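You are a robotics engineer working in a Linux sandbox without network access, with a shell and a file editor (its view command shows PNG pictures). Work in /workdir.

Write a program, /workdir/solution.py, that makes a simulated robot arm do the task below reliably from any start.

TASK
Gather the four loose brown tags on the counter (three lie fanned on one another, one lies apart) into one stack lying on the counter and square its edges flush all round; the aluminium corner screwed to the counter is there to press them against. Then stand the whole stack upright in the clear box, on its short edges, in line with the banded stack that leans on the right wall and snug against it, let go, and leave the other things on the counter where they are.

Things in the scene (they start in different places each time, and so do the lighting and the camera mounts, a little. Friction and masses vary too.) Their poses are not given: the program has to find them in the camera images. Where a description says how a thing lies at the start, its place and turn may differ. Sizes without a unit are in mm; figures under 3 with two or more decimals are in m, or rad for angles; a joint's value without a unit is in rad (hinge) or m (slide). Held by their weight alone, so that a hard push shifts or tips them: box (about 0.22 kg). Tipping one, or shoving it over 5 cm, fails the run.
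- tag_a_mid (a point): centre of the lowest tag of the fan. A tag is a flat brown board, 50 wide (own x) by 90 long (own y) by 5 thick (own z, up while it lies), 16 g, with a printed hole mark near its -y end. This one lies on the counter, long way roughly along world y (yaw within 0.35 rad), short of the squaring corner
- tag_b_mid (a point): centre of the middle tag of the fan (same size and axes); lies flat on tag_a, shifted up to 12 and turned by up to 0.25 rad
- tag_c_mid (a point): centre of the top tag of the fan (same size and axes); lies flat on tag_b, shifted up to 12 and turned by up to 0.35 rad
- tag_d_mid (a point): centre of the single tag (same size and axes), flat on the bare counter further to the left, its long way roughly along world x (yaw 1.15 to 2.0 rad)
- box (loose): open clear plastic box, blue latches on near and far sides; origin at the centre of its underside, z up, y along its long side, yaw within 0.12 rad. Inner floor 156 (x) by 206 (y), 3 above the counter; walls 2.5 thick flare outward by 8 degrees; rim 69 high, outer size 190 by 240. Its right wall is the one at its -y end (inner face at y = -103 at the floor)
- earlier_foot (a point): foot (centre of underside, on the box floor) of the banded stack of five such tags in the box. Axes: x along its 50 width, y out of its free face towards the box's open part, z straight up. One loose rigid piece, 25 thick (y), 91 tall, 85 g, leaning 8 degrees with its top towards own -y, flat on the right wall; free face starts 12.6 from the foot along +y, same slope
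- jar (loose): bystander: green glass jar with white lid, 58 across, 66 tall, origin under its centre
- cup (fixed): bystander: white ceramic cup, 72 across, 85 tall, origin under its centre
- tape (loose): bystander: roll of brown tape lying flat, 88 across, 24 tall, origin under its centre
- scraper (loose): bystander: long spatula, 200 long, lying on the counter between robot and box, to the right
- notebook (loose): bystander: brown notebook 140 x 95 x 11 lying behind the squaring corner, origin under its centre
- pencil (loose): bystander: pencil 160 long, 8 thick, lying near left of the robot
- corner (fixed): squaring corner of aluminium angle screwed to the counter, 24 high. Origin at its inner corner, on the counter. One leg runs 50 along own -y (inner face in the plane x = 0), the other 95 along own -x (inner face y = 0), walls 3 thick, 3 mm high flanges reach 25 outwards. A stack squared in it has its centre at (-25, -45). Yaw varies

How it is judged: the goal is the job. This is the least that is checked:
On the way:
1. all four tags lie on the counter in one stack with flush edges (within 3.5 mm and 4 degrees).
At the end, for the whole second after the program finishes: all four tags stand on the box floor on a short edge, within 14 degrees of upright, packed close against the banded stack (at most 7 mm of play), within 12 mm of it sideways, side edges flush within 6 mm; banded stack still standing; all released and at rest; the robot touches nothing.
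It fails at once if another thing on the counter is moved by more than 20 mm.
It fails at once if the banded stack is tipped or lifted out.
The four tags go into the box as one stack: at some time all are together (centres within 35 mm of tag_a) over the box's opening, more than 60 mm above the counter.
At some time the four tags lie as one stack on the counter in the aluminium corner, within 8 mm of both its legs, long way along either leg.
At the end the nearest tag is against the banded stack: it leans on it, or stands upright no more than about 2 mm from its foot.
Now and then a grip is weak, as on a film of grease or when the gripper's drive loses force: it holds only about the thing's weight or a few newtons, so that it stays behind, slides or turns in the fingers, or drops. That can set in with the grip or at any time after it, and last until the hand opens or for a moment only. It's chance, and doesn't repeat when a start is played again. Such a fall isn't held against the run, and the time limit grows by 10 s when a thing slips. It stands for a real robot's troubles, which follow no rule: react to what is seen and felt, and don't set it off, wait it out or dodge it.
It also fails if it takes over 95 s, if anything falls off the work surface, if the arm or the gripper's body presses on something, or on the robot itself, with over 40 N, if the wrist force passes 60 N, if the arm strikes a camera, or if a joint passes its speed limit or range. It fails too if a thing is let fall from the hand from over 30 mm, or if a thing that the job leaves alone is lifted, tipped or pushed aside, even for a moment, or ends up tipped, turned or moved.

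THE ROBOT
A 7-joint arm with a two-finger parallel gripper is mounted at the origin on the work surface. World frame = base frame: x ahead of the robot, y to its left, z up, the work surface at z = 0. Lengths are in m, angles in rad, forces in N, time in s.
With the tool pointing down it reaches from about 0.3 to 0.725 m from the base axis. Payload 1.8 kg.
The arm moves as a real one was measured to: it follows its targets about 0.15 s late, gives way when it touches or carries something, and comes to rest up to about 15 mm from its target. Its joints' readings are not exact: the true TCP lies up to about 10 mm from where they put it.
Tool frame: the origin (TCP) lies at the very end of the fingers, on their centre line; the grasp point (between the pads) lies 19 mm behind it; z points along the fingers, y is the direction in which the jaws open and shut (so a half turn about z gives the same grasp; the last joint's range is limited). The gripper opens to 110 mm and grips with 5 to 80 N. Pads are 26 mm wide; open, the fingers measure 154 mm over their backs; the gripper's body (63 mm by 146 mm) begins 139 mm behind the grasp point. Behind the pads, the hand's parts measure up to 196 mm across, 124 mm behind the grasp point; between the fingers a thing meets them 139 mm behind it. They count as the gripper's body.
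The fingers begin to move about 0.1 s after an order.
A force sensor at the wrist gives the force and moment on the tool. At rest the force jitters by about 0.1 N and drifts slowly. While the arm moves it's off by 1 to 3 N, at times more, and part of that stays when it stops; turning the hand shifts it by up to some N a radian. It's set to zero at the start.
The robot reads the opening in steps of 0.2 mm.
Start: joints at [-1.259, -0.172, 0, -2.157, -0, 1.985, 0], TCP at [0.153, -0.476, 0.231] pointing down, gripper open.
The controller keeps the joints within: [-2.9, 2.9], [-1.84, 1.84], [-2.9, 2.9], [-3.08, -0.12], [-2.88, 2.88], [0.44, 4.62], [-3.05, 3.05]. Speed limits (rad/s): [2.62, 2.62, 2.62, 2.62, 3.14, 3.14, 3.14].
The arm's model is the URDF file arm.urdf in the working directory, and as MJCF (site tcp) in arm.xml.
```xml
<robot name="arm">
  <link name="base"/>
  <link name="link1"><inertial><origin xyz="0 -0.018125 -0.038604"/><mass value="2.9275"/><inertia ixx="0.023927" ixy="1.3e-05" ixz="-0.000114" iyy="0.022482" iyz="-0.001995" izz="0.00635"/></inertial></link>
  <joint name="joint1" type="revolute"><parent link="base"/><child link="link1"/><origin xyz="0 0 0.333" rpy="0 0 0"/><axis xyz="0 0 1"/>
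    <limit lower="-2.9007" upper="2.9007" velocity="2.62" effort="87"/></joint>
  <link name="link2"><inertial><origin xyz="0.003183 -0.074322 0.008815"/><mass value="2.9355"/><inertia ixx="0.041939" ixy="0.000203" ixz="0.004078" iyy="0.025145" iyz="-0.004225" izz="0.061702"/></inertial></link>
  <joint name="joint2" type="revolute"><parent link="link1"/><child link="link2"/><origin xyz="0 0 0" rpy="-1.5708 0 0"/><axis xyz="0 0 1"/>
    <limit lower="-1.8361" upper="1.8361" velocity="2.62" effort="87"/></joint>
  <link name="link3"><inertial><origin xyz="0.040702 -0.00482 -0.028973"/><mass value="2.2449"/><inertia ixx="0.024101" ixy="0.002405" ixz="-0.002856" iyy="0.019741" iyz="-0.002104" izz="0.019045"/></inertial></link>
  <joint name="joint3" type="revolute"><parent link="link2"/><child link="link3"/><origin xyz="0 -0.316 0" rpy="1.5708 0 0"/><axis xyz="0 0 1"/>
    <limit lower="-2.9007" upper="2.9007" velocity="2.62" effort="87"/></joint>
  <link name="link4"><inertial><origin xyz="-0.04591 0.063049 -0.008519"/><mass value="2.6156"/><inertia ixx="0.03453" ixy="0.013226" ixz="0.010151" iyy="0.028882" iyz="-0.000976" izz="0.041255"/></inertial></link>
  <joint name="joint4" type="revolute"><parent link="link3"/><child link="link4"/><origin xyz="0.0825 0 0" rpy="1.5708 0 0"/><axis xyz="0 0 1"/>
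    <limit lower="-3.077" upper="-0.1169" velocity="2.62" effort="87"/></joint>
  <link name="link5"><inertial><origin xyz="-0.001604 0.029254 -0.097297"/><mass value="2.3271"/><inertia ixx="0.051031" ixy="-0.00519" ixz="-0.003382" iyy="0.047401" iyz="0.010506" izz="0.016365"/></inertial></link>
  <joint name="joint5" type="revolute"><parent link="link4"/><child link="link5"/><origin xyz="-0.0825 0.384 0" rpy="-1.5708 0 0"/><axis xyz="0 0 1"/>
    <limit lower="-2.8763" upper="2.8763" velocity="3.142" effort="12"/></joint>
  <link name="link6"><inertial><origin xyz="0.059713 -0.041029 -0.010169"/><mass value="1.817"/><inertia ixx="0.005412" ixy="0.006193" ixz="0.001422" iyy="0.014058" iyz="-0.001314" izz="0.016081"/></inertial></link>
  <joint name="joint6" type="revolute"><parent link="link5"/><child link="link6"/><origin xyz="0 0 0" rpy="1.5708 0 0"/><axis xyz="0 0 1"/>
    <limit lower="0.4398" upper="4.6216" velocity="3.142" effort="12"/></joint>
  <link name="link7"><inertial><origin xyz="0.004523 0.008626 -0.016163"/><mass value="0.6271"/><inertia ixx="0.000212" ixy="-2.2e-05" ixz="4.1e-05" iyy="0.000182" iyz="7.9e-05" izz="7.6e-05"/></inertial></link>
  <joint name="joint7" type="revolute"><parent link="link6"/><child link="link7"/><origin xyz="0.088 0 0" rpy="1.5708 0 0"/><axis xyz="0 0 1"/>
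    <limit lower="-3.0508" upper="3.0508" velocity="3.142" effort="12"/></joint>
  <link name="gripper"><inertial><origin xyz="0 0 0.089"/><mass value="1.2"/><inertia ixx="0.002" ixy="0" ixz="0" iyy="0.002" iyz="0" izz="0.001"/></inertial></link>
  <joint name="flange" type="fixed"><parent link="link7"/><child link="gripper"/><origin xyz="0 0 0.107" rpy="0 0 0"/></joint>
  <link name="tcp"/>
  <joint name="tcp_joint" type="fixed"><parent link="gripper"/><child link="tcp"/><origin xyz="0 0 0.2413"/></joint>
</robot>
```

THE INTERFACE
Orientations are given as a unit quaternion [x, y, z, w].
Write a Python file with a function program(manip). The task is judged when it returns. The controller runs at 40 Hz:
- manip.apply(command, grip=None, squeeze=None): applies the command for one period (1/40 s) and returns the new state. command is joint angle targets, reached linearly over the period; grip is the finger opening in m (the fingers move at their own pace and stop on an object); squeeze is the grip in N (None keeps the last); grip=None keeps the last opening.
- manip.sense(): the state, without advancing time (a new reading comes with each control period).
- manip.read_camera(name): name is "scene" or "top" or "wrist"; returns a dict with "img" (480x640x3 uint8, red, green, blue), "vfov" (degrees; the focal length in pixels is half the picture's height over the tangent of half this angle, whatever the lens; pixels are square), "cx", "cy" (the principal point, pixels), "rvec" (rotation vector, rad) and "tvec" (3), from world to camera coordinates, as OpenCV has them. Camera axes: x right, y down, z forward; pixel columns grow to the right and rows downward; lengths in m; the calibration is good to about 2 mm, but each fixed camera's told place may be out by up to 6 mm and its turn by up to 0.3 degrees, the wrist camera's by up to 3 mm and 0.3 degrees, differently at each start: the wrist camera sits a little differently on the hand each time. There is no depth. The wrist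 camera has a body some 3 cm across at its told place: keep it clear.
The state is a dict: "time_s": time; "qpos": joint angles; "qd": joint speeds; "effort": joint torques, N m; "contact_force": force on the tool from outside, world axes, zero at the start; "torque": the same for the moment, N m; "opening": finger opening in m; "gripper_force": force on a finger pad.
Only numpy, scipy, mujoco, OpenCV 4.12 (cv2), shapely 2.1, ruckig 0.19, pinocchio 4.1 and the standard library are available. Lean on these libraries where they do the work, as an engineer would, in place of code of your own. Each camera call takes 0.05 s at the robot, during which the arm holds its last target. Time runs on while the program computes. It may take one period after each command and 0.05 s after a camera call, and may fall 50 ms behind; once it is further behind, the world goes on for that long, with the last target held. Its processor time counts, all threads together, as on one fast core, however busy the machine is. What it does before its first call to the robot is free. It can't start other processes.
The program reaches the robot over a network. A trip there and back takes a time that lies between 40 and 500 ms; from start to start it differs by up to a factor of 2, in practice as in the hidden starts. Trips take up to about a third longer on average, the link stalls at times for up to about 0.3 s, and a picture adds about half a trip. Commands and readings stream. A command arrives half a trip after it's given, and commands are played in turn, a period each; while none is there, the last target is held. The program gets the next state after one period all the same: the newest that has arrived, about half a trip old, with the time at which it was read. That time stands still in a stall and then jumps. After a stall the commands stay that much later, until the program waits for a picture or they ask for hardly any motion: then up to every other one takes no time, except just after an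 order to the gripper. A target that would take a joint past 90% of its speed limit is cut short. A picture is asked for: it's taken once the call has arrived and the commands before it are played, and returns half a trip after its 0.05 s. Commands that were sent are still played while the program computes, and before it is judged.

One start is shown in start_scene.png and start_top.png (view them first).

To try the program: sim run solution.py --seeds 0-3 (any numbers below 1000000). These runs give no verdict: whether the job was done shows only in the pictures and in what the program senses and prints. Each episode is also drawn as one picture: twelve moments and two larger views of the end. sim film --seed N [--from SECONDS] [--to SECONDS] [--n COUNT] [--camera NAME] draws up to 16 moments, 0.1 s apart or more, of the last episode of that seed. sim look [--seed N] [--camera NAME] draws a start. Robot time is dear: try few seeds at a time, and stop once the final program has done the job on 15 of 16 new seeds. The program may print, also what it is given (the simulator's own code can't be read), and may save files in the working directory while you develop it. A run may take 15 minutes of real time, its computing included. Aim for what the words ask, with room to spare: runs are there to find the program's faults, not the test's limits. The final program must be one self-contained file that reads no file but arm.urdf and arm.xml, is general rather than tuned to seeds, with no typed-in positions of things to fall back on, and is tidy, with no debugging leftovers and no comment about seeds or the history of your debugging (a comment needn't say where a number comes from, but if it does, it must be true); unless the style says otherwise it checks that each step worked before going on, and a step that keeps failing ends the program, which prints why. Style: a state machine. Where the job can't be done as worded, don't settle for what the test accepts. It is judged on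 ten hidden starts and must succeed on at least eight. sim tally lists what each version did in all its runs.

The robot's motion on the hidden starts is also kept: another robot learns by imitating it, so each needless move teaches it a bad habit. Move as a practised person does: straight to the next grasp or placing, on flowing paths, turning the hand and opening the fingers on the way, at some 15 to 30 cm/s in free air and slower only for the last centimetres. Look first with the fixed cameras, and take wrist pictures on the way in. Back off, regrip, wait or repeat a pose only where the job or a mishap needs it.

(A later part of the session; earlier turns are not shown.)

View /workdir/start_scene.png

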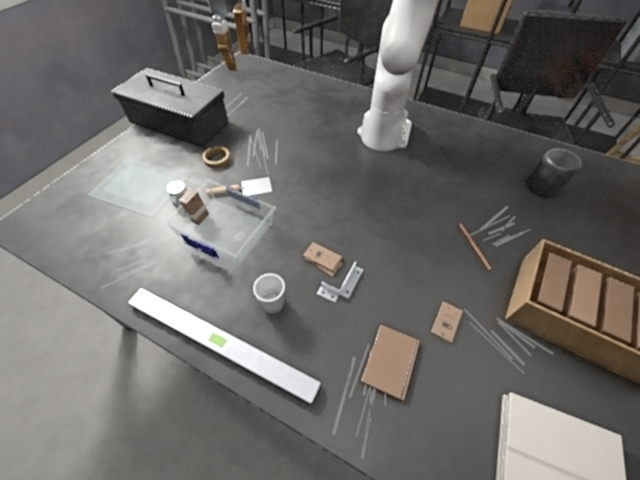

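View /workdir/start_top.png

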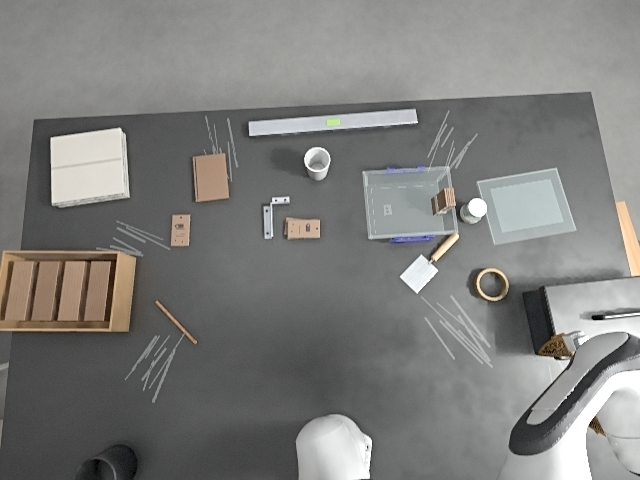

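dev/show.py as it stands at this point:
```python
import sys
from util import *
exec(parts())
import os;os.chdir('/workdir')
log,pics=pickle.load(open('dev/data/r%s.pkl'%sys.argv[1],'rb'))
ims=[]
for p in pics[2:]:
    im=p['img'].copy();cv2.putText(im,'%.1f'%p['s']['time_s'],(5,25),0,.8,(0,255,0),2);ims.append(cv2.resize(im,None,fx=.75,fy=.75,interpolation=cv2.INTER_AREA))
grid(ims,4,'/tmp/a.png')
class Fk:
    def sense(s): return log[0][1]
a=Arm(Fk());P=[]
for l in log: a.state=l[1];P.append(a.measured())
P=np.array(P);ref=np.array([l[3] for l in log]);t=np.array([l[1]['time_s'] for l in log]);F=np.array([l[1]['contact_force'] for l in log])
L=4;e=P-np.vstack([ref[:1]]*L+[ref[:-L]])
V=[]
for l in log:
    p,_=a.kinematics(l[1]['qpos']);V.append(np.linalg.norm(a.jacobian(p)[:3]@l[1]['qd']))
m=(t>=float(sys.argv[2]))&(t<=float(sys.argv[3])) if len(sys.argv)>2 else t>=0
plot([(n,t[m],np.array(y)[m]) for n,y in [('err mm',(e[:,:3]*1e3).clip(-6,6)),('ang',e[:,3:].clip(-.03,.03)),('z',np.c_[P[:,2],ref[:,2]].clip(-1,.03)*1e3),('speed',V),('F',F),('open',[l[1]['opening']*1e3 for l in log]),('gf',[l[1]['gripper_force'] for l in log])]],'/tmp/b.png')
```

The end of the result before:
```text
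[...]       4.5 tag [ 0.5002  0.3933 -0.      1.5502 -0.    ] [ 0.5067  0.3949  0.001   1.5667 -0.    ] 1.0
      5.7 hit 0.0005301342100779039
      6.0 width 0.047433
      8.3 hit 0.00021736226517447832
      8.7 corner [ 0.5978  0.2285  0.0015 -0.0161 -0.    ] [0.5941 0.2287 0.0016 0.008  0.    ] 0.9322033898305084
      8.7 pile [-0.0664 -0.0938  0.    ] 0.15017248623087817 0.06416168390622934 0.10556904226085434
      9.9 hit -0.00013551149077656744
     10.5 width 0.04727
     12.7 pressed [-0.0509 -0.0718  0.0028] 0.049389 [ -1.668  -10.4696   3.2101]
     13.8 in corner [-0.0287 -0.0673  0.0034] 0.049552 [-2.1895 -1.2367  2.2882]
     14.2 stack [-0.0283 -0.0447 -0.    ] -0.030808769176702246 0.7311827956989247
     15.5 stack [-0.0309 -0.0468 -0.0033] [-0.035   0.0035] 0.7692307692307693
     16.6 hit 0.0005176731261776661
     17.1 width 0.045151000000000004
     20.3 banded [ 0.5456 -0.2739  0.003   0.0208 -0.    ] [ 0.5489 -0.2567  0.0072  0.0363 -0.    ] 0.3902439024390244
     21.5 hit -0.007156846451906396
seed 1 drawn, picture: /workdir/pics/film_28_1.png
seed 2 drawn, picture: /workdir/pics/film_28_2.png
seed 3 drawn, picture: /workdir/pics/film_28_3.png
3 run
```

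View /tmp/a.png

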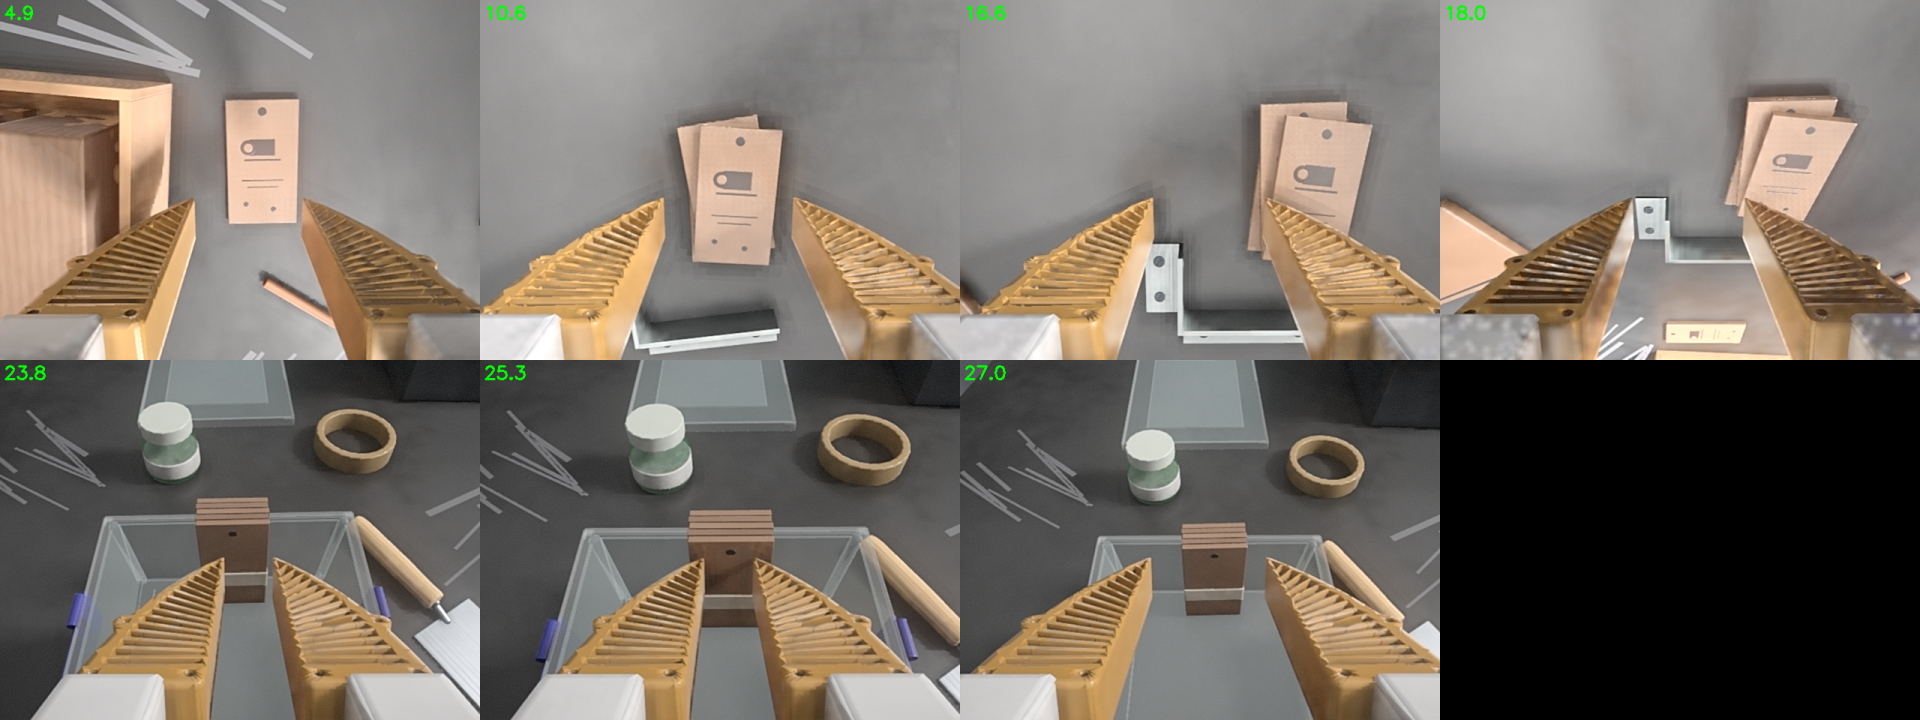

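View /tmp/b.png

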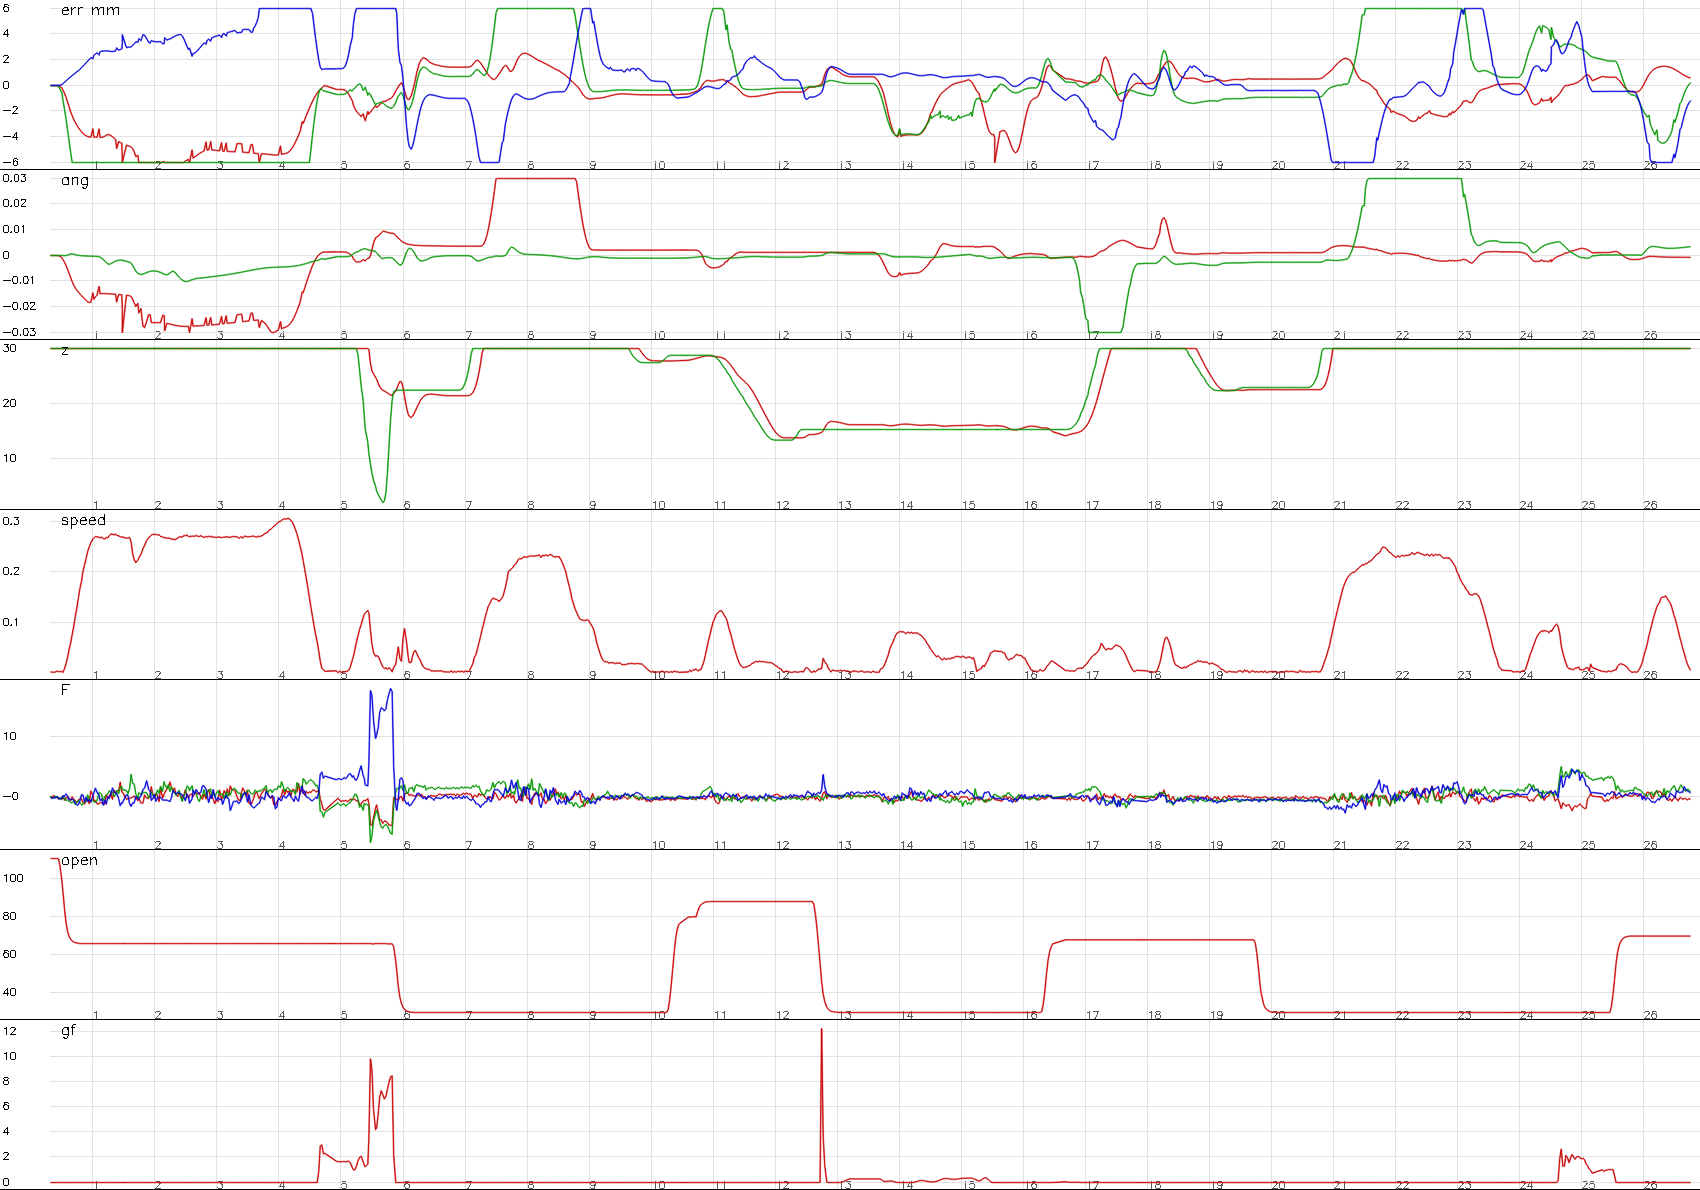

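```bash
cd /workdir/dev; python show.py 3; cp /tmp/a.png /tmp/c.png; python show.py 2 8 26; python -c "
import cv2,numpy as np
cv2.imwrite('/tmp/a.png',np.vstack([cv2.imread('/tmp/a.png'),cv2.imread('/tmp/c.png')]))"
```

View /tmp/a.png

View /tmp/b.png

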